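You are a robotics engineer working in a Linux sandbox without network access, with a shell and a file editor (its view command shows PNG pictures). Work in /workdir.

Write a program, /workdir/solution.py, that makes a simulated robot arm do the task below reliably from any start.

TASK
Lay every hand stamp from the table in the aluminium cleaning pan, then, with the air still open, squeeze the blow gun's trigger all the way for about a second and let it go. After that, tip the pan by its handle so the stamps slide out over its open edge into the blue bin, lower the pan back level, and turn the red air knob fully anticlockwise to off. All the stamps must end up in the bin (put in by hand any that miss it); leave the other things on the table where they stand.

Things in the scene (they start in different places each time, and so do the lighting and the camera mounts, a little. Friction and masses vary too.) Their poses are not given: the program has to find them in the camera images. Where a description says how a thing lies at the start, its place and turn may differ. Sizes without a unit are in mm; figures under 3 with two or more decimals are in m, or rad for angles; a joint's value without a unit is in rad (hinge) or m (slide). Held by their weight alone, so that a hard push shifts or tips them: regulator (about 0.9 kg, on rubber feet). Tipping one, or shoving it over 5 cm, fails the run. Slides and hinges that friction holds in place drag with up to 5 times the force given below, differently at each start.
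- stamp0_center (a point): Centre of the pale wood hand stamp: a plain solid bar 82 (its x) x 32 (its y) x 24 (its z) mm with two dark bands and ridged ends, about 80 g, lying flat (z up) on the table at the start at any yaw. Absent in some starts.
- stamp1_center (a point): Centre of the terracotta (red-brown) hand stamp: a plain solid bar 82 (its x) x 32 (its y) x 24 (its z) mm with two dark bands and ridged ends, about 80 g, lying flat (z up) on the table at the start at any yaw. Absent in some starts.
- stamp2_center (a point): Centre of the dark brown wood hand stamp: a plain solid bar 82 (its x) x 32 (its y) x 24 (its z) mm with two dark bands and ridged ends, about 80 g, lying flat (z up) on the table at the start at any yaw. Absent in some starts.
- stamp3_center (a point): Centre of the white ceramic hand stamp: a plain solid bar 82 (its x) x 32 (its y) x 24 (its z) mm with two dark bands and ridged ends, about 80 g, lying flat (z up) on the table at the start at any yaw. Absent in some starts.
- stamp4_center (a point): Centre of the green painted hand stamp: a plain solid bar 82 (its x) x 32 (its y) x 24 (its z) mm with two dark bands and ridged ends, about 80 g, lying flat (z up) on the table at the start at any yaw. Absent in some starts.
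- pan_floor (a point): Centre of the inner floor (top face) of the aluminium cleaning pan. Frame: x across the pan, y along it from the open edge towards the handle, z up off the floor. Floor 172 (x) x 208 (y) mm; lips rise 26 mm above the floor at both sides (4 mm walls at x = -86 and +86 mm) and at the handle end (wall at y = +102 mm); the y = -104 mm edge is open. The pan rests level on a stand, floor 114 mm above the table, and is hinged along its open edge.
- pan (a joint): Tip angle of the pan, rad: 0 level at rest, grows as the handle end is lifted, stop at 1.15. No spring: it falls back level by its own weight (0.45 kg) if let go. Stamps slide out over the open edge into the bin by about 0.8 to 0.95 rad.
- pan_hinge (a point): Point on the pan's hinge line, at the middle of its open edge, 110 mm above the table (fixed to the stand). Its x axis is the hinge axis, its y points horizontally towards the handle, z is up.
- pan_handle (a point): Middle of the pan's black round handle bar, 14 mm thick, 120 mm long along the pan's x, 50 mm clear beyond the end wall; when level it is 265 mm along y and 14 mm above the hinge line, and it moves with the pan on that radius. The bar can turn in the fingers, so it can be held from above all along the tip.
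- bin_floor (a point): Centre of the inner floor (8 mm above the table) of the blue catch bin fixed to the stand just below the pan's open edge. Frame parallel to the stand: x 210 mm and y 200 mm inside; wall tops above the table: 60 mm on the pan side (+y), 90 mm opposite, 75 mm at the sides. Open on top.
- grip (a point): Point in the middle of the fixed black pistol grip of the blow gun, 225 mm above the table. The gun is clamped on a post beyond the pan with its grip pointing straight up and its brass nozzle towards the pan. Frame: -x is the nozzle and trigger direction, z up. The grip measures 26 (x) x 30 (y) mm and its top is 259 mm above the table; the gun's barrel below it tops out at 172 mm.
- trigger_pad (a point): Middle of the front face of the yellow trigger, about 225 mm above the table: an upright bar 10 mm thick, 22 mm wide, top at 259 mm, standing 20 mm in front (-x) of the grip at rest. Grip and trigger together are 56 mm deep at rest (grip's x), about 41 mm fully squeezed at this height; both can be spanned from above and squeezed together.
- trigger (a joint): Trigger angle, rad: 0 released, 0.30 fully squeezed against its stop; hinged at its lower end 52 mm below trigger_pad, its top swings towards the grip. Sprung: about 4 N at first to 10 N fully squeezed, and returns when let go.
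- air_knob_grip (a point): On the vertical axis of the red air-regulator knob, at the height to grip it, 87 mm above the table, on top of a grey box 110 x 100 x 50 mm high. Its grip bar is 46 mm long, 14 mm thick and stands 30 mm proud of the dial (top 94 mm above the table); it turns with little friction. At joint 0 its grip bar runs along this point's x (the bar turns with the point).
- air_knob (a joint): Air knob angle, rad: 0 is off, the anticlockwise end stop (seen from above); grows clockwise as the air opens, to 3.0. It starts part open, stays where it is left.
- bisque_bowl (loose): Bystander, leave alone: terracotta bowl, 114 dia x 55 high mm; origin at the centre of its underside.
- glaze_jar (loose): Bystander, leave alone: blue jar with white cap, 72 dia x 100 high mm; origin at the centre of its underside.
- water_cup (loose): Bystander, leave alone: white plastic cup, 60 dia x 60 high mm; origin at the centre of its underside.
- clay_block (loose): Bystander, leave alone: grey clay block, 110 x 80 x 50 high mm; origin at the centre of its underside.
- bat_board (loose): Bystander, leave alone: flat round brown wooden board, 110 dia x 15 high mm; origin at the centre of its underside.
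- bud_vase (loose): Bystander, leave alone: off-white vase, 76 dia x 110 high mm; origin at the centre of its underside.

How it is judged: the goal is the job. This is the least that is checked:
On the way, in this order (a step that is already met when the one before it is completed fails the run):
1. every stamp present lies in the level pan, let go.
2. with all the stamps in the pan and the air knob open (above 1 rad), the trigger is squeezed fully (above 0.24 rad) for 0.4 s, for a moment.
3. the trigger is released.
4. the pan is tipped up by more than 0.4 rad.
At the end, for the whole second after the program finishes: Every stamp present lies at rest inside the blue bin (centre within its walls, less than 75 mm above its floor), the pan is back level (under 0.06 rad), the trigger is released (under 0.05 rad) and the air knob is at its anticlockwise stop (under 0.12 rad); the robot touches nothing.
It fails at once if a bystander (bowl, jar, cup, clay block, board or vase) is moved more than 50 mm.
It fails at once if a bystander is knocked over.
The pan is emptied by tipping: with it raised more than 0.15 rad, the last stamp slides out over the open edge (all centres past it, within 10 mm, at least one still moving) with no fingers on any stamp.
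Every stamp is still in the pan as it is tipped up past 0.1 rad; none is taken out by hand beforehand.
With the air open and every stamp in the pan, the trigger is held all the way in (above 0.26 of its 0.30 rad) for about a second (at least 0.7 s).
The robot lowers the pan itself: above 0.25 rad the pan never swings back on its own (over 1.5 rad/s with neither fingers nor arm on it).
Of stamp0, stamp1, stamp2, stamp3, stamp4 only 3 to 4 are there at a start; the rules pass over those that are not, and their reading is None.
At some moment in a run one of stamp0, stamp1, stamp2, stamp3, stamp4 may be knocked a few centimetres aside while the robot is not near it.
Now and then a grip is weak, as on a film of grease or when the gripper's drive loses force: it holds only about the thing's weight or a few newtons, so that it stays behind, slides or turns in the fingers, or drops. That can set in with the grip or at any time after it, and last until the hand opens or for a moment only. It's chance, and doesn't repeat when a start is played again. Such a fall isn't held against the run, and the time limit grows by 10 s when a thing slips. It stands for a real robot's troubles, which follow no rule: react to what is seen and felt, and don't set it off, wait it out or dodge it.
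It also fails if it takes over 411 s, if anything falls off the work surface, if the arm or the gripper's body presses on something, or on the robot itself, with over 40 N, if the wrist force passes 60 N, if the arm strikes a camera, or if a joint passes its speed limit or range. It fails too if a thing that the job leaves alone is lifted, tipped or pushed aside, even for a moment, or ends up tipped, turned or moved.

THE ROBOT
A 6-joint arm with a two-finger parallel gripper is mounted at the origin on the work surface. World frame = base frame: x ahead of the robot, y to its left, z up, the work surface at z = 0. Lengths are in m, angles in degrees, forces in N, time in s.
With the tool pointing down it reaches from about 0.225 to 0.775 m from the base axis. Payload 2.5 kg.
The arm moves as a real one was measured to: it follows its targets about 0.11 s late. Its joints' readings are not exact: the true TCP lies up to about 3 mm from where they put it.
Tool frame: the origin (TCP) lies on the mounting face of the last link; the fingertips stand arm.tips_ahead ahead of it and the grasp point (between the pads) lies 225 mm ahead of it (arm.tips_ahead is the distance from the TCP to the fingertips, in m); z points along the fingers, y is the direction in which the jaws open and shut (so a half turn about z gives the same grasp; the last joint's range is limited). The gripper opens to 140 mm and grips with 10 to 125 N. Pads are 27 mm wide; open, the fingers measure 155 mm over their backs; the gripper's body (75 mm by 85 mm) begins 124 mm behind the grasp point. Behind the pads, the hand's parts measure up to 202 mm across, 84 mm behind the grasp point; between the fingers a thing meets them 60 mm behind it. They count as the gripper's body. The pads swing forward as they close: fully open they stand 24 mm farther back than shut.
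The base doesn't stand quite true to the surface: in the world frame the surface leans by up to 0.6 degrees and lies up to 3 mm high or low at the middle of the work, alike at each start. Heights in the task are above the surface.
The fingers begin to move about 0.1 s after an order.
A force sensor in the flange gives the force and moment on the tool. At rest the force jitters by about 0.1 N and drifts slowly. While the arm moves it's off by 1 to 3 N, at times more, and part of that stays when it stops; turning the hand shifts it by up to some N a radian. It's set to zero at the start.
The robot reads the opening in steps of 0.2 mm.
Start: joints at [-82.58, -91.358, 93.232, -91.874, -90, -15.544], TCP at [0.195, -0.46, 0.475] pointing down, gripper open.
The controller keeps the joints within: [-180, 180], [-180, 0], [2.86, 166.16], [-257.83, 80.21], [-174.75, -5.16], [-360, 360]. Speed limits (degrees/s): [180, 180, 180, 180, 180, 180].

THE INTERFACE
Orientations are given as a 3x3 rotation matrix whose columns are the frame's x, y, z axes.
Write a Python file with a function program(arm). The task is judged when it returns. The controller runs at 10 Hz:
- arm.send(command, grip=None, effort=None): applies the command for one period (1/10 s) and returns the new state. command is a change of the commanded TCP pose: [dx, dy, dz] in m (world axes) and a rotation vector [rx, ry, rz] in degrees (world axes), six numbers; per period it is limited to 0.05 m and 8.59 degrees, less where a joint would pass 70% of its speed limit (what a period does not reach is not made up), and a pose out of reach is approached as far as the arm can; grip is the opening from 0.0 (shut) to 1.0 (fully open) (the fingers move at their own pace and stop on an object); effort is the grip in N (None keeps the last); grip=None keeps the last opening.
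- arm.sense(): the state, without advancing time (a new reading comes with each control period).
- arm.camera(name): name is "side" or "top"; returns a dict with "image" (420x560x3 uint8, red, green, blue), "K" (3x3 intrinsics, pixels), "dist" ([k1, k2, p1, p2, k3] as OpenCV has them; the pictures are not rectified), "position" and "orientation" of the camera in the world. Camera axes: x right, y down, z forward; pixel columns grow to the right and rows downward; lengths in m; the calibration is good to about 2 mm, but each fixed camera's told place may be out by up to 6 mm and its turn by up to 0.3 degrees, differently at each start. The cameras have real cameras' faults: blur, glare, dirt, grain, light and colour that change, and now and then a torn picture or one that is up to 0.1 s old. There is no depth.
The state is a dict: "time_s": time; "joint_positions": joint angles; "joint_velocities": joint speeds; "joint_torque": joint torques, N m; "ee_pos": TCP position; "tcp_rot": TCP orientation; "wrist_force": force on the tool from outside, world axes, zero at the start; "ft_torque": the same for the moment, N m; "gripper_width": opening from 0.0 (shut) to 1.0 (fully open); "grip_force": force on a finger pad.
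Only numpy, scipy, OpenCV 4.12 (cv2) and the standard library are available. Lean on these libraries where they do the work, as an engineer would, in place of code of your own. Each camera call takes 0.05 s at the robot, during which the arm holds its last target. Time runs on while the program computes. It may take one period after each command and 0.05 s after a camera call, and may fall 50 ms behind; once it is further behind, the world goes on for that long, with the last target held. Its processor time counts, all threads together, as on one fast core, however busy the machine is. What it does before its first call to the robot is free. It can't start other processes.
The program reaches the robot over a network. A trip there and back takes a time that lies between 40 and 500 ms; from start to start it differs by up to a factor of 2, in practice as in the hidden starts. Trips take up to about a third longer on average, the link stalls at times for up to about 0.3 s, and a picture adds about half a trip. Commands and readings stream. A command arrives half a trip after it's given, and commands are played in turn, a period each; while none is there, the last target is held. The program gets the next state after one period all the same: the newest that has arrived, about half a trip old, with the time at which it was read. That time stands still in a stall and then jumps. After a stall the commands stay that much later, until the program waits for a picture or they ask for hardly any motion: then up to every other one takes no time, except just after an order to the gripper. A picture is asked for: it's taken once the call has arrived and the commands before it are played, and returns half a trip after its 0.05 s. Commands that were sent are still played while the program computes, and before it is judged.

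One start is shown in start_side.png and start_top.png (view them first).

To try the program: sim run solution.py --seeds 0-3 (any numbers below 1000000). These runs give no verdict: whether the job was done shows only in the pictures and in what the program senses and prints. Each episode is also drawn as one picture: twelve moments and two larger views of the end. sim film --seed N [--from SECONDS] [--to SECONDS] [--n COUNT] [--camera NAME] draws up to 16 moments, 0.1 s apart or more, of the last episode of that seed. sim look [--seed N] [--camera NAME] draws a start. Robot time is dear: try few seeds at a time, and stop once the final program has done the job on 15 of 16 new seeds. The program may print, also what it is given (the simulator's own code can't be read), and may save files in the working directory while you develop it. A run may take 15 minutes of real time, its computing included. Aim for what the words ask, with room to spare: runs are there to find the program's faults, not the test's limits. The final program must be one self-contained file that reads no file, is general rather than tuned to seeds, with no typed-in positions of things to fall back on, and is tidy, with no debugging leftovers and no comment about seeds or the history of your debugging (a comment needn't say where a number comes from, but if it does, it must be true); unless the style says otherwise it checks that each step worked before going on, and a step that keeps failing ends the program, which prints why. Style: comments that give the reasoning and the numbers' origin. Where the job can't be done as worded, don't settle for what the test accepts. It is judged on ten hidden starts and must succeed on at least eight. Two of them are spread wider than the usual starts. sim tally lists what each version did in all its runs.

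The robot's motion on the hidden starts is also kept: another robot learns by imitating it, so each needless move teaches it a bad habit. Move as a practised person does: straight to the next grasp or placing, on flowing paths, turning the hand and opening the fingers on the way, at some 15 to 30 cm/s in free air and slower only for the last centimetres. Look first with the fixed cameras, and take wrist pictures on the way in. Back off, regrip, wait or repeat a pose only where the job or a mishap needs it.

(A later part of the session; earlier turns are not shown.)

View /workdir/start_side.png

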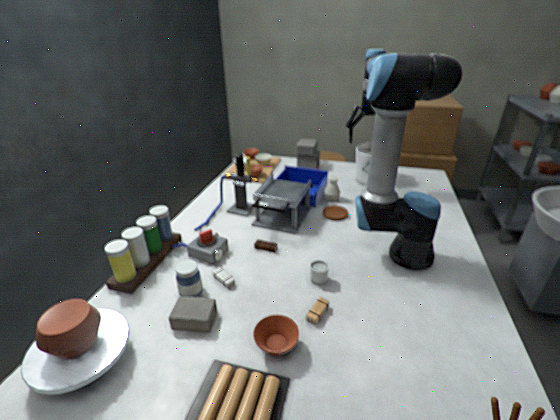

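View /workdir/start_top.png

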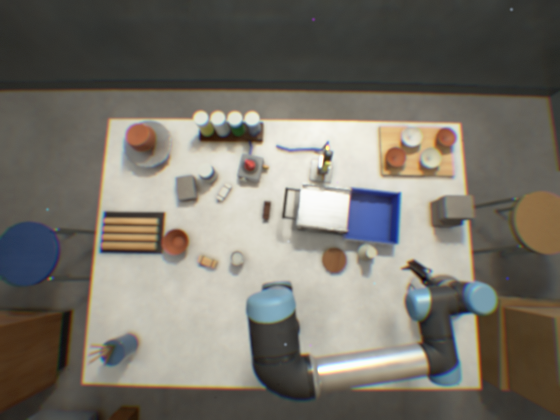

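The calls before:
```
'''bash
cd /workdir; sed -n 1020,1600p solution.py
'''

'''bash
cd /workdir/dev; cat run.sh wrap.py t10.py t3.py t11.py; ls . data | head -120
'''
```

```text
            best = room - grasp.penalty, grasp
    return best


# Places for stamps in the station's frame: (x, y, yaw), the favoured ones first. In the pan they
# go two abreast and lengthwise, the row at the handle first; the rest serve when those are
# blocked.
PAN_PLACES = [(x, y, np.pi / 2) for y in (146, 48, 34, 122, 97, 72) for x in (-36, 36)] \
    + [(x, y, 0.0) for y in range(170, 19, -25) for x in (0, -26, 26)]
BIN_PLACES = [(x, y, np.pi / 2) for y in (-150, -100, -70) for x in (0, -55, 55)]
RELEASE_MARGIN = 7 * MM
DROP = 3 * MM  # a stamp is let go this far up, since heights are good to about 2 mm


def plan_release(grasp, held_at, station, places, z, obstacles):
    """Where to let go of a stamp that was gripped at `held_at`: (hand pose, stamp)."""
    # The floor is meant to be near, so only the top of the load is tested.
    flip = rot_z(held_at[3] - held_at[5])
    cloud = np.vstack([hand_cloud(grasp.width + 2 * RELEASE_MARGIN), grasp.load(12 * MM) @ flip])
    best = -np.inf, None, None
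    # On a crowded floor the stamp is let go just above the ones that are there.
    for lift, (rank, (x, y, yaw)) in itertools.product((0.0, 0.028, 0.055), enumerate(places)):
        for turn in (0.0, np.pi):
            stamp = Thing(STAMP, (*station.at(x, y, 0)[:2], station.pose[2] + yaw + turn), z)
            pose = grasp.hand_pose(stamp.pose, z + DROP + lift)
            # The stamp turns with the hand, so the half turn that facing() chose must be kept.
            pose[3:] = pose[3] + held_at[3] - held_at[5], held_at[4]
            pose[3] = held_at[3] + wrap(pose[3] - held_at[3])
            cost = 0.25 * MM * rank + 0.4 * lift + 0.1 * MM * abs(pose[3] - held_at[3]) \
                + 3 * MM * max(0.0, abs(pose[3] - held_at[3]) - 0.55 * np.pi)
            if 10 * MM - cost <= best[0] + 1e-6 or abs(pose[3]) > np.radians(260):
                continue
            way_in = np.array([backed_off(pose, d) for d in (0.0, 0.025)])
            room = clearance(way_in, cloud, obstacles, 10 * MM).min()
            if room >= TIGHT and room - cost > best[0]:
                best = room - cost, pose, stamp
    if best[1] is None:
        raise Failure("there is no room to put the stamp down")
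    return best[1:]


def line(start, end):
    return np.linspace(start, end, int(np.linalg.norm((end - start)[:3]) / (2 * MM)) + 2)


def arch(start, end, cloud, obstacles, room):
    """A low arch that leaves and arrives along the fingers and keeps `room` from the obstacles,
    or near its ends as much as the ends themselves have."""
    ends = np.array([start, end])
    at_ends = clearance(ends, cloud, obstacles, room)
    span = np.linalg.norm((end - start)[:3])
    least_radius = min(0.3, *np.hypot(*ends[:, :2].T))  # it bends round the robot's base

    def curve(rises, count):
        """A Bezier curve; its doubled corners keep it upright while it is low."""
        first, second = backed_off(start, rises[0]), backed_off(end, rises[1])
        corners = np.array([start, first, first, second, second, end])
        poses = interpolate.BPoly(corners[:, None], [0, 1])(np.linspace(0, 1, count))
        poses[:, :2] *= np.maximum(1, least_radius / np.hypot(*poses[:, :2].T))[:, None]
        return poses

    rises, best = np.full(2, min(0.03, span / 5)), (-np.inf, None)
    while rises.max() < 0.35:
        poses = curve(rises, 14 + int(span / 0.025))
        if elbow_angle(poses).min() < min(0.15, 0.5 * elbow_angle(ends).min()):
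            break
        gone = np.linalg.norm(poses[:, None, :3] - ends[:, :3], axis=2)
        aside = np.linalg.norm(poses[:, None, :2] - ends[:, :2], axis=2)
        # Between its ends the hand flies above the tallest bystander (110 mm), seen or not.
        spare = poses[:, 2] - np.minimum(0.15, (ends[:, 2] + 0.6 * aside).min(1) - 0.01)
        if spare.min() >= 0:
            needed = np.minimum(room, (at_ends + 0.08 * gone + 0.3 * aside).min(1))
            spare = clearance(poses, cloud, obstacles, room) - 0.8 * needed + MM
            best = max(best, (spare.min(), rises.copy()), key=lambda option: option[0])
            if spare.min() >= 0:
                break
        # Raise the end that is nearer to the tightest spot, but keep the two tops about level.
        nearer, tops = aside[spare.argmin()].argmin(), ends[:, 2] + rises
        rises[nearer if tops[nearer] < tops[1 - nearer] + 0.06 else 1 - nearer] += 0.02
    if best[0] < -0.3 * room:
        raise Failure("there is no clear path")
    return curve(best[1], 200)


def timed(path, gentle_end):
    """The poses along a path, one a period, within speed and acceleration limits."""
    speed, acceleration = 0.3, 0.7
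    # Turns and the elbow's bend count as distance: at full speed 60 and 70 degrees a second,
    # which keeps the joints under the 126 at which the controller starts to drop motion.
    steps = np.diff(np.column_stack([path, elbow_angle(path)]), axis=0)
    lengths = np.max([np.linalg.norm(steps[:, :3], axis=1),
                      np.linalg.norm(steps[:, 3:5], axis=1) * speed / np.radians(60),
                      np.abs(steps[:, 5]) * speed / np.radians(70)], 0)
    along = np.r_[0, np.cumsum(lengths)]
    if along[-1] < 0.5 * MM:
        return path[-1:]
    s = np.linspace(0, along[-1], int(along[-1] / (2 * MM)) + 4)
    path = interpolate.make_interp_spline(along + 1e-9 * np.arange(len(along)), path, k=1)(s)
    bend = np.linalg.norm(np.gradient(np.gradient(path[:, :3], s, axis=0), s, axis=0), axis=1)
    limit = np.minimum(speed ** 2, 1.2 / (ndimage.uniform_filter1d(bend, 9) + 1e-6))
    limit[along[-1] - s < gentle_end] = 0.07 ** 2
    limit[[0, -1]] = 0
    squares = np.min(limit + 2 * acceleration * np.abs(s[:, None] - s), 1)
    times = np.r_[0, np.cumsum(2 * s[1] / (np.sqrt(squares[1:]) + np.sqrt(squares[:-1])))]
    ticks = np.linspace(0, times[-1], int(np.ceil(times[-1] / 0.1)) + 1)[1:]
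    return interpolate.make_interp_spline(times, path, k=1)(ticks)


# ------------------------------------------------------------------------------------- robot

class Robot:
    """The arm, commanded in hand poses in the table's frame."""

    FULL_OPENING = 140 * MM
    BUMP = 25.0  # N; in free motion the sensor strays by under 6

    def __init__(self, arm):
        self.arm, self.cameras = arm, {}
        self.state = arm.sense()
        self.tcp, self.tcp_axes = self.state["ee_pos"], self.state["tcp_rot"]
        axes = TABLE_AXES.T @ self.tcp_axes
        self.pose = np.r_[self.measured_place(), np.arctan2(axes[1, 0], axes[0, 0]), 0.0]
        self.opening = self.width

    @property
    def width(self):
        return self.state["gripper_width"] * self.FULL_OPENING

    @property
    def force(self):
        return self.state["wrist_force"] @ TABLE_AXES

    def measured_place(self):
        point = self.state["ee_pos"] + GRASP_AHEAD * self.state["tcp_rot"][:, 2]
        return (point - TABLE_ORIGIN) @ TABLE_AXES

    def step(self, pose=None, opening=None, effort=None):
        """One period: go to the pose, or stay, and pass on an order for the fingers."""
        if pose is not None:
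            self.pose = np.array(pose)
        if opening is not None:
            self.opening = opening
        axes = TABLE_AXES @ hand_axes(self.pose) @ TOOL_FLIP
        tcp = TABLE_AXES @ self.pose[:3] + TABLE_ORIGIN - GRASP_AHEAD * axes[:, 2]
        turn = Rotation.from_matrix(axes @ self.tcp_axes.T).as_rotvec(degrees=True)
        grip = None if opening is None else opening / self.FULL_OPENING
        self.state = self.arm.send(np.r_[tcp - self.tcp, turn], grip, effort)
        self.tcp, self.tcp_axes = tcp, axes

    def hold(self, periods, opening=None, effort=None):
        self.step(None, opening, effort)
        for _ in range(periods - 1):
            self.step()

    def follow(self, path, opening=None, open_after=0.0, gentle_end=0.0, stop_if=None):
        """Run along the path; False if it ended early on a bump or on `stop_if`.

        The fingers get their order once the hand is `open_after` from where it began.
        """
        # The first readings may still be those of the last grip.
        start, bump = self.pose, max(self.BUMP, np.linalg.norm(self.force) + 10)
        poses = timed(path, gentle_end)
        for i, pose in enumerate(poses):
            due = np.linalg.norm((pose - start)[:3]) >= open_after or i == len(poses) - 1
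            self.step(pose, opening if due and opening != self.opening else None)
            if np.linalg.norm(self.force) > bump:
                return False
            if stop_if and stop_if():
                ahead = poses[min(i + 1, len(poses) - 1)] - pose
                for share in (0.65, 0.3):  # brake
                    self.step(self.pose + share * ahead)
                return False
        return True

    def look(self, *names, shots=1):
        """Pictures from the named cameras, once the arm has caught up with its target."""
        taken = [[self.arm.camera(name) for _ in range(shots)] for name in names]
        self.state = self.arm.sense()
        robot = [*hand_things(self.pose, self.opening), arm_thing(self.state["joint_positions"])]
        for name, some in zip(names, taken):
            if name not in self.cameras:
                self.cameras[name] = Camera(name, some[0])
        return [Picture(self.cameras[name], some, robot) for name, some in zip(names, taken)]

    def grip_fixed(self, thickness, effort):
        """Close on something that will not give way, and move so that both pads bear alike.

        Off centre, one pad stops the jaws early and bends the arm aside; the opening that is
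        left over and the bend add up to the error. Returns the periods that an order takes to
        show in the readings.
        """
        unloaded, opening = self.force, self.width
        self.step(None, max(thickness - 12 * MM, 2 * MM), effort)
        lag = 1
        while self.width > opening - 2 * MM and lag < 20:
            self.step()
            lag += 1
        for _ in range(15):
            before, time = self.width, self.state["time_s"]
            self.step()
            if self.state["time_s"] > time + 0.05 and before - self.width < 1.5 * MM:
                break
        jaws = hand_axes(self.pose)[:, 1]
        push = (self.force - unloaded) @ jaws
        if abs(push) > 4:
            error = (self.measured_place() - self.pose[:3]) @ jaws \
                + np.sign(push) * max(self.width - thickness, 0) / 2
            for _ in range(2):
                self.step(self.pose + np.r_[np.clip(error, -0.015, 0.015) * jaws / 2, 0, 0])
        return lag


# --------------------------------------------------------------------------------------- job

class Job:
    TRIES = 4  # of any one step
    SURE = 2.0  # the likeness needed to believe in a stamp that is not known to be missing

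    def __init__(self, arm):
        self.robot = Robot(arm)
        pictures = self.robot.look("top", "side", shots=2)
        self.scene = scene = Scene(*pictures)
        # There are three stamps at least, so the first three need less proof than a fourth.
        found = scene.find_stamps(pictures, 0.0, scene.table_cells(pictures[0]), 12, -2.5)
        self.loose = found[:3] + [stamp for stamp in found[3:4] if stamp.likeness > -0.7]
        self.laid = []  # the stamps that are where they are being gathered
        self.count = 3  # how many are known to exist

    def run(self):
        self.fill_pan()
        self.repeat(self.squeeze_trigger, "the trigger does not stay fully in")
        self.empty_pan()
        self.repeat(self.close_air, "the air knob does not reach its stop")

    def repeat(self, attempt, complaint):
        if not any(attempt() for _ in range(self.TRIES)):
            raise Failure(complaint)

    def obstacles(self, but=None):
        stamps = [stamp for stamp in self.loose + self.laid if stamp is not but]
        return self.scene.fixtures + stamps

    def route(self, goal, opening, leave=0.0, arrive=0.0, load=None):
        """A path to the goal: straight out for `leave`, an arch, straight in for `arrive`."""
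        here = self.robot.pose
        start, end = backed_off(here, leave), backed_off(goal, arrive)
        if load is None:
            cloud, room = hand_cloud(max(opening, self.robot.opening * (leave > 0))), 0.025
        else:
            cloud, room = np.vstack([hand_cloud(opening), load]), 0.04  # a stamp may swing down
        return np.vstack([line(here, start), arch(start, end, cloud, self.obstacles(), room),
                          line(end, goal)])

    def go(self, goal, opening, arrive=0.0):
        """Take the empty hand to the goal, first drawing the fingers clear of what they held."""
        leave, self.leave = self.leave, 0.0
        path = self.route(goal, opening, leave, arrive)
        if not self.robot.follow(path, opening, leave, gentle_end=arrive / 2):
            raise Failure("the hand ran into something")

    leave = 0.0  # how far the fingers reach down beside what they last let go

    def look(self, *names):
        self.robot.hold(2)  # the arm is 0.11 s behind its targets, a picture up to 0.1 s old
        return self.robot.look(*names)

    # The stamps

    def gather(self, places, z):
        """Carry each loose stamp to one of the places; False as soon as one goes astray."""
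        while self.loose:
            plans = [(*plan_grasp(stamp, self.obstacles(stamp)), stamp) for stamp in self.loose]
            # The roomiest goes first: that frees its neighbours, and the cameras are not yet
            # checked against the hand. Among equals, the one nearest to the pan.
            pan = self.scene.station.at(0, 104, 0)[:2]
            _, grasp, stamp = max(
                plans, key=lambda plan: plan[0] - 0.004 * np.linalg.norm(plan[2].pose[:2] - pan))
            if grasp is None:
                raise Failure("a stamp lies where the fingers cannot get at it")
            pose = facing(grasp.hand_pose(stamp.pose, stamp.z), self.robot.pose)
            self.go(backed_off(pose, HOVER), grasp.width + 2 * grasp.margin)
            if not self.carry(stamp, places, z):
                return False
        return True

    def carry(self, stamp, places, z):
        """From above the stamp: look again, pick it up and lay it down. False if it is lost."""
        robot, scene = self.robot, self.scene
        side, = self.look("side")
        scene.sight_fingers(side)
        for i, old in enumerate(self.loose):
            if np.linalg.norm(old.pose[:2] - stamp.pose[:2]) < 0.16:
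                others = [other for other in self.loose if other is not old]
                new = scene.follow_stamp(old, side, others)
                if old is stamp:
                    if new is None:
                        return False
                    stamp = new
                self.loose[i] = new or old
        _, grasp = plan_grasp(stamp, self.obstacles(stamp))
        if grasp is None:
            return False
        exact = grasp.hand_pose(stamp.pose, stamp.z)
        pose = facing(exact, robot.pose)
        opening = grasp.width + 2 * grasp.margin
        self.loose.remove(stamp)
        if not robot.follow(self.route(pose, opening, arrive=0.04), opening, gentle_end=0.012):
            robot.follow(line(robot.pose, backed_off(pose, HOVER)))
            return False
        # 15 N is ample for 80 g, yet lets the stamp slide rather than be forced onto a floor.
        # The order is for 20 mm under its width, so the opening shows if it is gone.
        robot.hold(3, grasp.width - 20 * MM, 15)
        goal, laid = plan_release(grasp, np.r_[pose, exact[3]], scene.station, places, z,
                                  self.obstacles())
        load = grasp.load() @ rot_z(pose[3] - exact[3])
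        path = self.route(goal, grasp.width, 0.03, 0.03, load)

        def empty():
            return robot.width < grasp.width - 14 * MM

        robot.follow(path, gentle_end=0.012, stop_if=empty)
        # A stamp that has slid in the fingers meets the floor early; it is let go all the same.
        arrived = np.linalg.norm((robot.pose - goal)[:3]) < 0.03
        robot.hold(1)
        lost = empty()
        robot.hold(2, grasp.width + 2 * RELEASE_MARGIN)
        self.leave = 0.03
        if lost or empty() or not arrived:
            if stamp.likeness > self.SURE:
                self.count = max(self.count, len(self.laid) + len(self.loose) + 1)
            return False
        self.laid.append(laid)
        self.count = max(self.count, len(self.laid))
        return True

    def over_gun(self):
        pose = np.r_[self.scene.gun.at(-9, 0, 292), self.scene.gun.pose[2] + np.pi / 2, 0.0]
        return facing(pose, self.robot.pose)

    def over_knob(self):
        regulator = self.scene.regulator
        pose = np.r_[regulator.at(0, 0, 89) + HOVER * UP,
                     regulator.pose[2] + self.scene.bar_turn, 0.0]
        return facing(pose, self.robot.pose)

    def take_stock(self):
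        """Look for the stamps on the table, in the bin and in the pan, while it is being filled."""
        scene = self.scene
        pictures = self.look("top", "side")
        in_pan = scene.find_stamps(pictures, PAN_FLOOR, scene.floor_cells(PAN_FLOOR), 5, 0.0)
        # One that was laid there and is now hidden still counts.
        unseen = [old for old in self.laid if not any(overlap(new, old) for new in in_pan)]
        loose = scene.find_stamps(pictures, 0.0, scene.table_cells(pictures[0]), 7, -1.0) \
            + scene.find_stamps(pictures, BIN_FLOOR, scene.floor_cells(BIN_FLOOR), 2, self.SURE)
        loose.sort(key=lambda stamp: -stamp.likeness)
        missing = self.count - max(len(in_pan), len(self.laid))
        self.loose = [stamp for i, stamp in enumerate(loose[:4 - len(in_pan)])
                      if i < missing or stamp.likeness > self.SURE]
        room = max(self.count - len(in_pan) - len(self.loose), len(self.laid) - len(in_pan), 0)
        self.laid = in_pan + unseen[:min(room, 4 - len(in_pan) - len(self.loose))]
        if any(stamp.z == 0 and scene.station.local(stamp.at(0, 0, 0))[1] < 0.1
               for stamp in self.loose):
            scene.find_vase(pictures)
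        return len(self.loose) + len(self.laid) >= self.count

    def fill_pan(self):
        """Ends with every stamp in the pan and the hand above the gun."""
        for _ in range(2 * self.TRIES):
            if not self.gather(PAN_PLACES, PAN_FLOOR):
                print("a stamp was not where expected, or slipped: looking for it")
                self.rise()
                self.take_stock()
                if self.loose:
                    continue
            # Above the gun the arm leaves both cameras a view of the table.
            self.go(self.over_gun(), 96 * MM)
            if not self.take_stock() and not self.loose:
                self.go(self.over_knob(), 96 * MM)
                self.take_stock()
            elif not self.loose and len(self.laid) >= self.count:
                return
        raise Failure(f"only {len(self.laid)} of {self.count} stamps could be laid in the pan")

    def rise(self):
        """Lift the fingers out of the side camera's way, if they are down at a floor."""
        robot = self.robot
        over_pan = self.scene.station.distance(robot.pose[None, :3], 0.1)[0] < 0.06
        lift = 0.06 if over_pan else 0.1 - robot.pose[2]
        if lift > 0.005:
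            robot.follow(line(robot.pose, backed_off(robot.pose, lift)))
        self.leave = 0.0

    # The trigger

    def squeeze_trigger(self):
        """Span grip and trigger from above and squeeze them for a second; True if it held."""
        robot, gun = self.robot, self.scene.gun
        squeezed = 41.5 * MM
        # The pads reach down to 220 mm, where the squeezed pair spans -30 to 13 mm in the gun's x.
        goal = np.r_[gun.at(-9, 0, 238), self.over_gun()[3:]]
        if robot.pose[2] > goal[2] + 0.01:
            self.go(goal, 96 * MM, arrive=0.04)
        # The spring needs 10 N at the pad, and some 12 N as low as the fingertips.
        lag = robot.grip_fixed(squeezed, 18)
        since, longest = None, 0.0

        def watch():
            nonlocal since, longest
            # 0.26 rad, the least that counts as all the way in, is 2 mm short of the stop.
            if robot.width < squeezed + 2 * MM and robot.state["grip_force"] > 8:
                since = since or robot.state["time_s"]
                longest = max(longest, robot.state["time_s"] - since)
            else:
                since = None

        for _ in range(lag + 12):
            watch()
            # The jaws stay shut for the lag that the order to open will take.
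            if since and longest + 0.1 * lag >= 1.0:
                break
            robot.step()
        robot.step(None, 96 * MM)
        for _ in range(20):
            watch()
            if robot.width > 60 * MM:
                break
            robot.step()
        self.leave = 0.055
        return longest > 0.75

    # The pan

    def empty_pan(self):
        """Ends with every stamp in the bin and the hand above the knob."""
        scene = self.scene
        for _ in range(self.TRIES):
            self.repeat(self.tip_pan, "the pan's handle keeps slipping")
            self.laid = []
            self.go(self.over_knob(), 46 * MM)
            if not self.check_bin():
                continue
            for _ in range(self.TRIES):
                if not self.loose:
                    return
                print("a stamp missed the bin: putting it in by hand")
                self.gather(BIN_PLACES, BIN_FLOOR)
                self.go(self.over_knob(), 46 * MM)
                self.check_bin()
            raise Failure("a stamp that missed the bin could not be put in")
        raise Failure(f"stamps stay in the pan, {len(scene.fixtures)}")

    def check_bin(self):
        """Note the stamps in the bin and any that missed it; False if some are still in the pan."""
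        scene = self.scene
        pictures = top, side = self.look("top", "side")
        scene.sight_fingers(side)
        self.loose = []
        self.laid = scene.find_stamps([top], BIN_FLOOR, scene.floor_cells(BIN_FLOOR), 5)
        # Stamps on top of each other cannot be counted, but then none must be seen elsewhere.
        if len(self.laid) >= self.count:
            return True
        self.loose = scene.find_stamps(pictures, 0.0, scene.table_cells(top), 6, self.SURE)
        if self.loose:
            scene.find_vase(pictures)
        return not scene.find_stamps(pictures, PAN_FLOOR, scene.floor_cells(PAN_FLOOR), 3, self.SURE)

    def tip_pan(self):
        """Swing the handle up and lower it again, hand upright; True unless it slipped away."""
        robot, station = self.robot, self.scene.station
        # The bar sits 27 mm up the pads, in case it creeps down them.
        goal = facing(np.r_[station.at(0, 265, 116), station.pose[2], 0.0], robot.pose)
        self.go(goal, 44 * MM, arrive=0.04)
        unloaded = robot.force
        # The handle carries under 5 N. A light grip lets the bar slide before forces build up.
        robot.grip_fixed(13.4 * MM, 12)
        start, axes, give = robot.pose, station.frame[1], np.zeros(3)
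        # The stamps are off by 0.95 rad and the stop is at 1.15. The pause lets the last one go.
        up, down = (1.06 * (1 - np.cos(np.linspace(0, np.pi, n))) / 2 for n in (27, 24))
        slipped = False
        for angle in np.r_[up[1:], np.full(5, up[-1]), down[-2::-1]]:
            swing = axes @ Rotation.from_euler("x", angle).as_matrix()
            # The hinge allows no motion across the pan or along it: yield slowly to such forces.
            # The gain is low, as the arm has up to 20 N/mm and the readings are up to 0.7 s late.
            push = ((robot.force - unloaded) @ swing)[:2]
            give += swing[:, :2] @ (push - np.clip(push, -4, 4)) * 0.007 * MM
            robot.step(start + np.r_[(swing - axes) @ (0, 0.265, 0.014) + give, 0, 0])
            slipped = robot.width < 8 * MM
            if slipped:
                print("the handle slipped from the fingers")
                break
        robot.hold(1)
        robot.hold(3, 44 * MM)
        self.leave = 0.0 if slipped else 0.04
        return not slipped

    # The knob

    def close_air(self):
        """From above the knob, turn it anticlockwise until its stop is felt; True if it was."""
        robot, scene = self.robot, self.scene
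        goal = backed_off(self.over_knob(), -HOVER)
        self.go(goal, 46 * MM, arrive=0.04)
        robot.grip_fixed(13.4 * MM, 10)
        off = goal[3] + np.pi - scene.bar_turn
        felt = self.turn_to_stop(off)
        robot.hold(3, 46 * MM)
        robot.follow(line(robot.pose, backed_off(robot.pose, HOVER)))
        if felt:
            return True
        scene.read_knob(self.look("side")[0])
        print(f"the knob's stop was not felt; it looks {np.pi - scene.bar_turn:.2f} rad open")
        return abs(wrap(scene.bar_turn, np.pi)) < 0.08

    def turn_to_stop(self, off):
        """Turn briskly to just short of the yaw `off`, then creep on until the torque rises."""
        robot = self.robot
        near = np.r_[robot.pose[:3], max(off - 0.07, robot.pose[3]), 0.0]
        # At 4 degrees a second the readings' delay lets the hand overrun the stop by only 2.
        creep = near + np.arange(0.007, 0.3, 0.007)[:, None] * (0, 0, 0, 1, 0)
        torques = []
        for pose in np.vstack([timed(np.linspace(robot.pose, near), 0.0), creep]):
            robot.step(pose)
            if robot.width > 19 * MM:  # the bar has prised a weak grip open
                return False
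            torques.append(-robot.state["ft_torque"][2])
            # Turning takes some 0.07 N m; the regulator holds 0.25 before it turns on its feet.
            if len(torques) > 12 and min(torques[-2:]) > np.median(torques[6:]) + 0.08:
                return pose[3] > off - 0.15
        return False


def program(arm):
    try:
        Job(arm).run()
    except Failure as failure:
        print("Stopped:", failure)
```

```text
#!/bin/bash
cd /workdir/dev
one(){ cat ../solution.py wrap.py ${EXTRA:-/dev/null} | sed "s/run_SEED/run_$1/" > /workdir/dev/try_$1.py; sim run try_$1.py --seeds $1 > /tmp/out_$1.txt 2>&1; rm try_$1.py; }
for s in "$@"; do one $s; grep -v '^1 run\|printed:' /tmp/out_$s.txt | sed 's/np.float64//g; s/(forces smoothed.*limit)//'; done

# ---- development logging
import pickle as _pk, time as _t
_program=program; _L={'ticks':[],'pics':[],'ev':[]}; _J={}
def _now(): return _J['arm'].sense()['time_s'] if 'arm' in _J else 0
def _r(x): return np.round(np.array(x,float),1).tolist()
def _wrap(cls,name,after=None):
    f=getattr(cls,name)
    def g(self,*a,**k):
        t=_now(); n=len(_L['ticks']); out=f(self,*a,**k)
        if after:
            x=after(self,out,a,n)
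            if x is not None: print(f'{t:5.1f}-{_now():5.1f} {name} {x}')
        return out
    setattr(cls,name,g)
def _peak(n): 
    F=np.array([s['wrist_force'] for _,s in _L['ticks'][n:]] or [[0,0,0]]); return round(float(np.linalg.norm(F,axis=1).max()),1)
_wrap(Robot,'step',lambda s,o,a,n:_L['ticks'].append((s.pose.copy(),s.state)))
_look=Robot.look
def _lk(self,*names,shots=1):
    P=_look(self,*names,shots=shots); _L['pics'].append((_now(),self.pose.copy(),self.opening,self.state,[(p.camera.name,p.image.astype(np.float16),p.camera.eye.copy()) for p in P])); return P
Robot.look=_lk
_wrap(Job,'__init__',lambda s,o,a,n:(_J.update(job=s),[(_r(x.pose*[1e3,1e3,57.3]),round(float(x.likeness),1)) for x in s.loose],len(s.scene.fixtures))[1:])
_wrap(Scene,'sight_fingers',lambda s,o,a,n:(len(s.finger_sightings),_r((s.cameras[1].eye-s.cameras[1].told_eye)*1e3),[_r((p.place_for(s.cameras[1])-p.guess[:2])*1e3) for p in s.finger_sightings[-1:]]))
_wrap(Scene,'follow_stamp',lambda s,o,a,n:None if o is a[0] else ('LOST' if o is None else ('moved',_r((o.pose-a[0].pose)*[1e3,1e3,57.3]),round(float(o.likeness),1))))
_pr=plan_release
def plan_release(g,*a):
    o=_pr(g,*a); _J['g']=('E' if g.by_ends else 'S',round(np.degrees(g.tilt)),round(g.offset*1e3),round(g.margin*1e3),_r(a[1].local(o[1].at(0,0,0))[:2]*1e3)); return o
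_wrap(Job,'carry',lambda s,o,a,n:(o,_J.pop('g',None),'F',_peak(n)))
_wrap(Job,'take_stock',lambda s,o,a,n:(o,'count',s.count,'laid',[(_r(s.scene.station.local(x.at(0,0,0))[:2]*1e3),round(float(getattr(x,'likeness',-9)),1)) for x in s.laid],'loose',[(_r(x.pose*[1e3,1e3,57.3]),x.z,round(float(x.likeness),1)) for x in s.loose]))
_wrap(Job,'check_bin',lambda s,o,a,n:(o,'count',s.count,'bin',[round(float(x.likeness),1) for x in s.laid],'loose',[(_r(x.pose*1e3),round(float(x.likeness),1)) for x in s.loose]))
_wrap(Robot,'grip_fixed',lambda s,o,a,n:('lag',o,'w',round(s.width*1e3,1),'shift',_r((s.pose-_L['ticks'][n][0])[:2]*1e3),'F',_peak(n)))
def _sq(s,o,a,n):
    T=[(x['time_s'],x['gripper_width']*140) for _,x in _L['ticks'][n:] if x['gripper_width']*140<43.5]
    return o,'held',round(T[-1][0]-T[0][0],2) if T else 0,'wmin',round(min([w for _,w in T] or [0]),1),'F',_peak(n)
_wrap(Job,'squeeze_trigger',_sq)
_wrap(Job,'tip_pan',lambda s,o,a,n:(o,'F',_peak(n)))
_wrap(Job,'turn_to_stop',lambda s,o,a,n:(o,'past',round(s.robot.pose[3]-a[0],3),'Tz',round(float(np.median([x['ft_torque'][2] for _,x in _L['ticks'][n:]])),2),round(s.robot.state['ft_torque'][2],2),'F',_peak(n)))
def program(arm):
    _J['arm']=arm
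    try: _program(arm)
    finally:
        j=_J.get('job'); _L['name']=None
        if j:
            _L['things']=[t.pose for t in j.scene.fixtures]
            _L['cams']={c.name:c.__dict__|{'straighten':None} for c in j.scene.cameras}
        _pk.dump(_L,open('/workdir/data/run_SEED.pkl','wb'))
from t3 import *
import traceback
from scipy.spatial.transform import Rotation as Ro
class Fake:
    def __init__(s,seed): s.d=load(seed); s.st=dict(s.d['s']); s.n=0; s.log=[]
    def sense(s): return s.st
    def camera(s,n): s.n+=1; return s.d[n][s.n%3]
    def send(s,c,g=None,e=None):
        st=dict(s.st); st['ee_pos']=st['ee_pos']+c[:3]; st['tcp_rot']=Ro.from_rotvec(c[3:],degrees=True).as_matrix()@st['tcp_rot']; st['time_s']+=.1
        assert np.linalg.norm(c[:3])<.05 and np.linalg.norm(c[3:])<8.5,c
        if g is not None: st['gripper_width']=g+(.02/.14 if e==15 else .012/.14 if e else 0); st['grip_force']=e or 0
        s.st=st; s.log.append(st['ee_pos']+st['tcp_rot'][:,2]*.225); return st
def job(seed):
    A=Fake(seed); J=S.Job(A); info=[]; S.Scene.sight_fingers=lambda *a:None; S.Scene.follow_stamp=lambda s,x,*a:x
    pr=S.plan_release; T=[0,0]
    def g(gr,*a):
        t=time.process_time(); o=pr(gr,*a); T[0]=max(T[0],time.process_time()-t); info.append(('E' if gr.by_ends else 'S')+f't{np.degrees(gr.tilt):.0f}'+str((a[1].local(o[1].at(0,0,0))[:2]*1e3).round().astype(int))+f'z{o[0][2]*1e3:.0f}'); return o
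    S.plan_release=g; ar=S.arch
    def g2(*a):
        t=time.process_time(); o=ar(*a); T[1]=max(T[1],time.process_time()-t); return o
    S.arch=g2
    try:
        J.gather(S.PAN_PLACES,S.PAN_FLOOR); J.go(J.over_gun(),.096); J.squeeze_trigger(); J.tip_pan(); J.laid=[]; J.go(J.over_knob(),.046); r='ok'
    except S.Failure as e: r=str(e)+' '+'>'.join(f.name for f in traceback.extract_tb(e.__traceback__))
    S.plan_release=pr; S.arch=ar
    return f'{seed} {r} t={A.st["time_s"]:.1f} cpu {T[0]:.2f} {T[1]:.2f} '+' '.join(info),np.array(A.log)
if __name__=='__main__':
    R=Pool(4).map(job,range(int(sys.argv[1]),int(sys.argv[2])))
    for r in R: print(r[0])
    ims=[]
    for r in R[:9]:
        im=np.full((260,600,3),255,np.uint8); p=r[1]; uv=np.c_[(.55-p[:,1])*560,250-p[:,2]*560].astype(np.int32); cv2.polylines(im,[uv],False,(0,0,0))
        for q in uv: cv2.circle(im,tuple(map(int,q)),1,(255,0,0),-1)
        ims.append(im)
    if len(ims)==9: save('/tmp/a.png',np.vstack([np.hstack(ims[i:i+3]) for i in (0,3,6)]))
from h import *
sys.path.insert(0,'/workdir'); import solution as S
def scene(s):
    d=load(s); st=d['s']; pose=np.r_[st['ee_pos']-[0,0,.225],-1.17,0]; rob=[*S.hand_things(pose,.14),S.arm_thing(st['joint_positions'])]
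    P=[S.Picture(S.Camera(n,d[n][0]),d[n][:2],rob) for n in('top','side')]
    return P,S.Scene(*P)
def job(s):
    t=time.process_time(); P,sc=scene(s); t1=time.process_time()
    st=sc.find_stamps(P,0.,sc.table_cells(P[0]),12,-2.5); t2=time.process_time()
    L=st[:3]+[x for x in st[3:4] if x.likeness>-.7]
    pl=[S.plan_grasp(x,sc.fixtures+[y for y in L if y is not x]) for x in L]; t3=time.process_time()
    dis=[np.linalg.norm(x.place_for(sc.cameras[0])-x.place_for(sc.cameras[1]))*1e3 if len(x.sightings)==2 else -1 for x in sc.fixtures]
    dy=[np.degrees(np.diff([v[1] for v in x.sightings.values()]))[0] for x in sc.fixtures[:3]]
    txt=f'{s} {t1-t:.1f}/{t2-t1:.1f}/{t3-t2:.1f}s dis {np.round(dis).astype(int)} dyaw {np.round(dy).astype(int)} {sc.dbg} L {np.round([x.likeness for x in st],1)} '+' '.join('X' if g is None else f'{w*1e3:.0f}'+('' if w>.0139 else f'({"E"*g.by_ends}t{np.degrees(g.tilt):.0f}o{g.offset*1e3:.0f}m{g.margin*1e3:.0f})') for w,g in pl)
    im=draw(S,P[0],sc.fixtures+L,(140,400,120,300),1.5); cv2.putText(im,str(s),(5,20),0,.7,(255,0,0),2)
    return txt,im,sc.regulator.pose[2],sc.bar_turn
if __name__=='__main__':
    a,b=map(int,sys.argv[1:3])
    R=Pool(4).map(job,range(a,b))
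    for r in R: print(r[0])
    print(np.round([r[2] for r in R],2),np.round([r[3] for r in R],1))
    for j in range(len(R)//30): save(f'/tmp/a{j}.png',np.vstack([np.hstack([r[1] for r in R[j*30+i*5:j*30+i*5+5]]) for i in range(6)]))
from t3 import *
from scipy.optimize import minimize
def job(s):
    P,sc=scene(s); d=load(s); out=[]
    truth=[x for x in sc.find_stamps(P,0.,sc.table_cells(P[0]),12,-1.5) if .24<x.pose[0]<.7 and -.06<x.pose[1]<.55][:4]
    sl=S.stamp_likeness; f=S.Scene.fit_stamp; cur=[]
    def l(p,h,m):
        r=sl(p,h,m); cur.append(m.signs); return r
    def g(*a):
        cur.clear(); r=f(*a)
        if cur:
            pl=[r.place_for(c) for c in r.sightings]; ap=np.linalg.norm(pl[0]-pl[1])*1e3 if len(pl)==2 else 12
            near=min(np.linalg.norm(t.pose[:2]-r.pose[:2]) for t in truth); dup=any(S.overlap(t,r) for t in truth)
            if near<.005 or not dup: out.append((s,near<.005,np.r_[1,np.mean(cur,0),min(ap,15)/100],r.pose,ap))
        return r
    S.stamp_likeness=l; sc.fit_stamp=g
    for pics in (P,[S.Picture(p.camera,d[p.camera.name][2:],p.robot) for p in P]): sc.find_stamps(pics,0.,sc.table_cells(pics[0]),12,-2.5)
    S.stamp_likeness=sl
    return out,len(truth),[np.linalg.norm(x.place_for(sc.cameras[0])-x.place_for(sc.cameras[1]))*1e3 if len(x.sightings)==2 else np.nan for x in sc.fixtures]
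if __name__=='__main__':
  for S.HUE in map(float,sys.argv[1:]):
    R=Pool(4).map(job,range(60)); A=sum([r[0] for r in R],[]); print(S.HUE,''.join(str(r[1]) for r in R),np.nanmean([r[2] for r in R],0))
    F=np.array([a[2] for a in A]);y=np.array([a[1] for a in A])*2-1
    w=minimize(lambda w:np.logaddexp(0,-y*(F@w)).sum()+.002*w@w,np.zeros(F.shape[1])).x; v=F@w
    print(w,(y>0).sum(),(y<0).sum(),'apart',np.percentile([a[4] for a in A if a[1]],[50,90,99]))
    print(' low true',[(A[i][0],round(v[i],1)) for i in np.argsort(v) if y[i]>0][:8]); print(' high false',[(A[i][0],round(v[i],1),A[i][3][:2].round(2)) for i in np.argsort(-v) if y[i]<0][:8])
.:
G.json
a.py
b.py
c.py
capture.py
common.py
e1.py
e1_body.py
e2.py
fused.py
h.py
models.py
mont.py
mot.py
p1.py
p2.py
pics
pl.py
poses.pkl
run.sh
shape.py
t1.py
t10.py
t11.py
t2.py
t3.py
t4.py
t5.pkl
t5.py
t6.py
t7.py
t8.py
t9.py
v1.py
v2.py
v3.py
v4.py
vis.py
wrap.py
ls: cannot access 'data': No such file or directory
```

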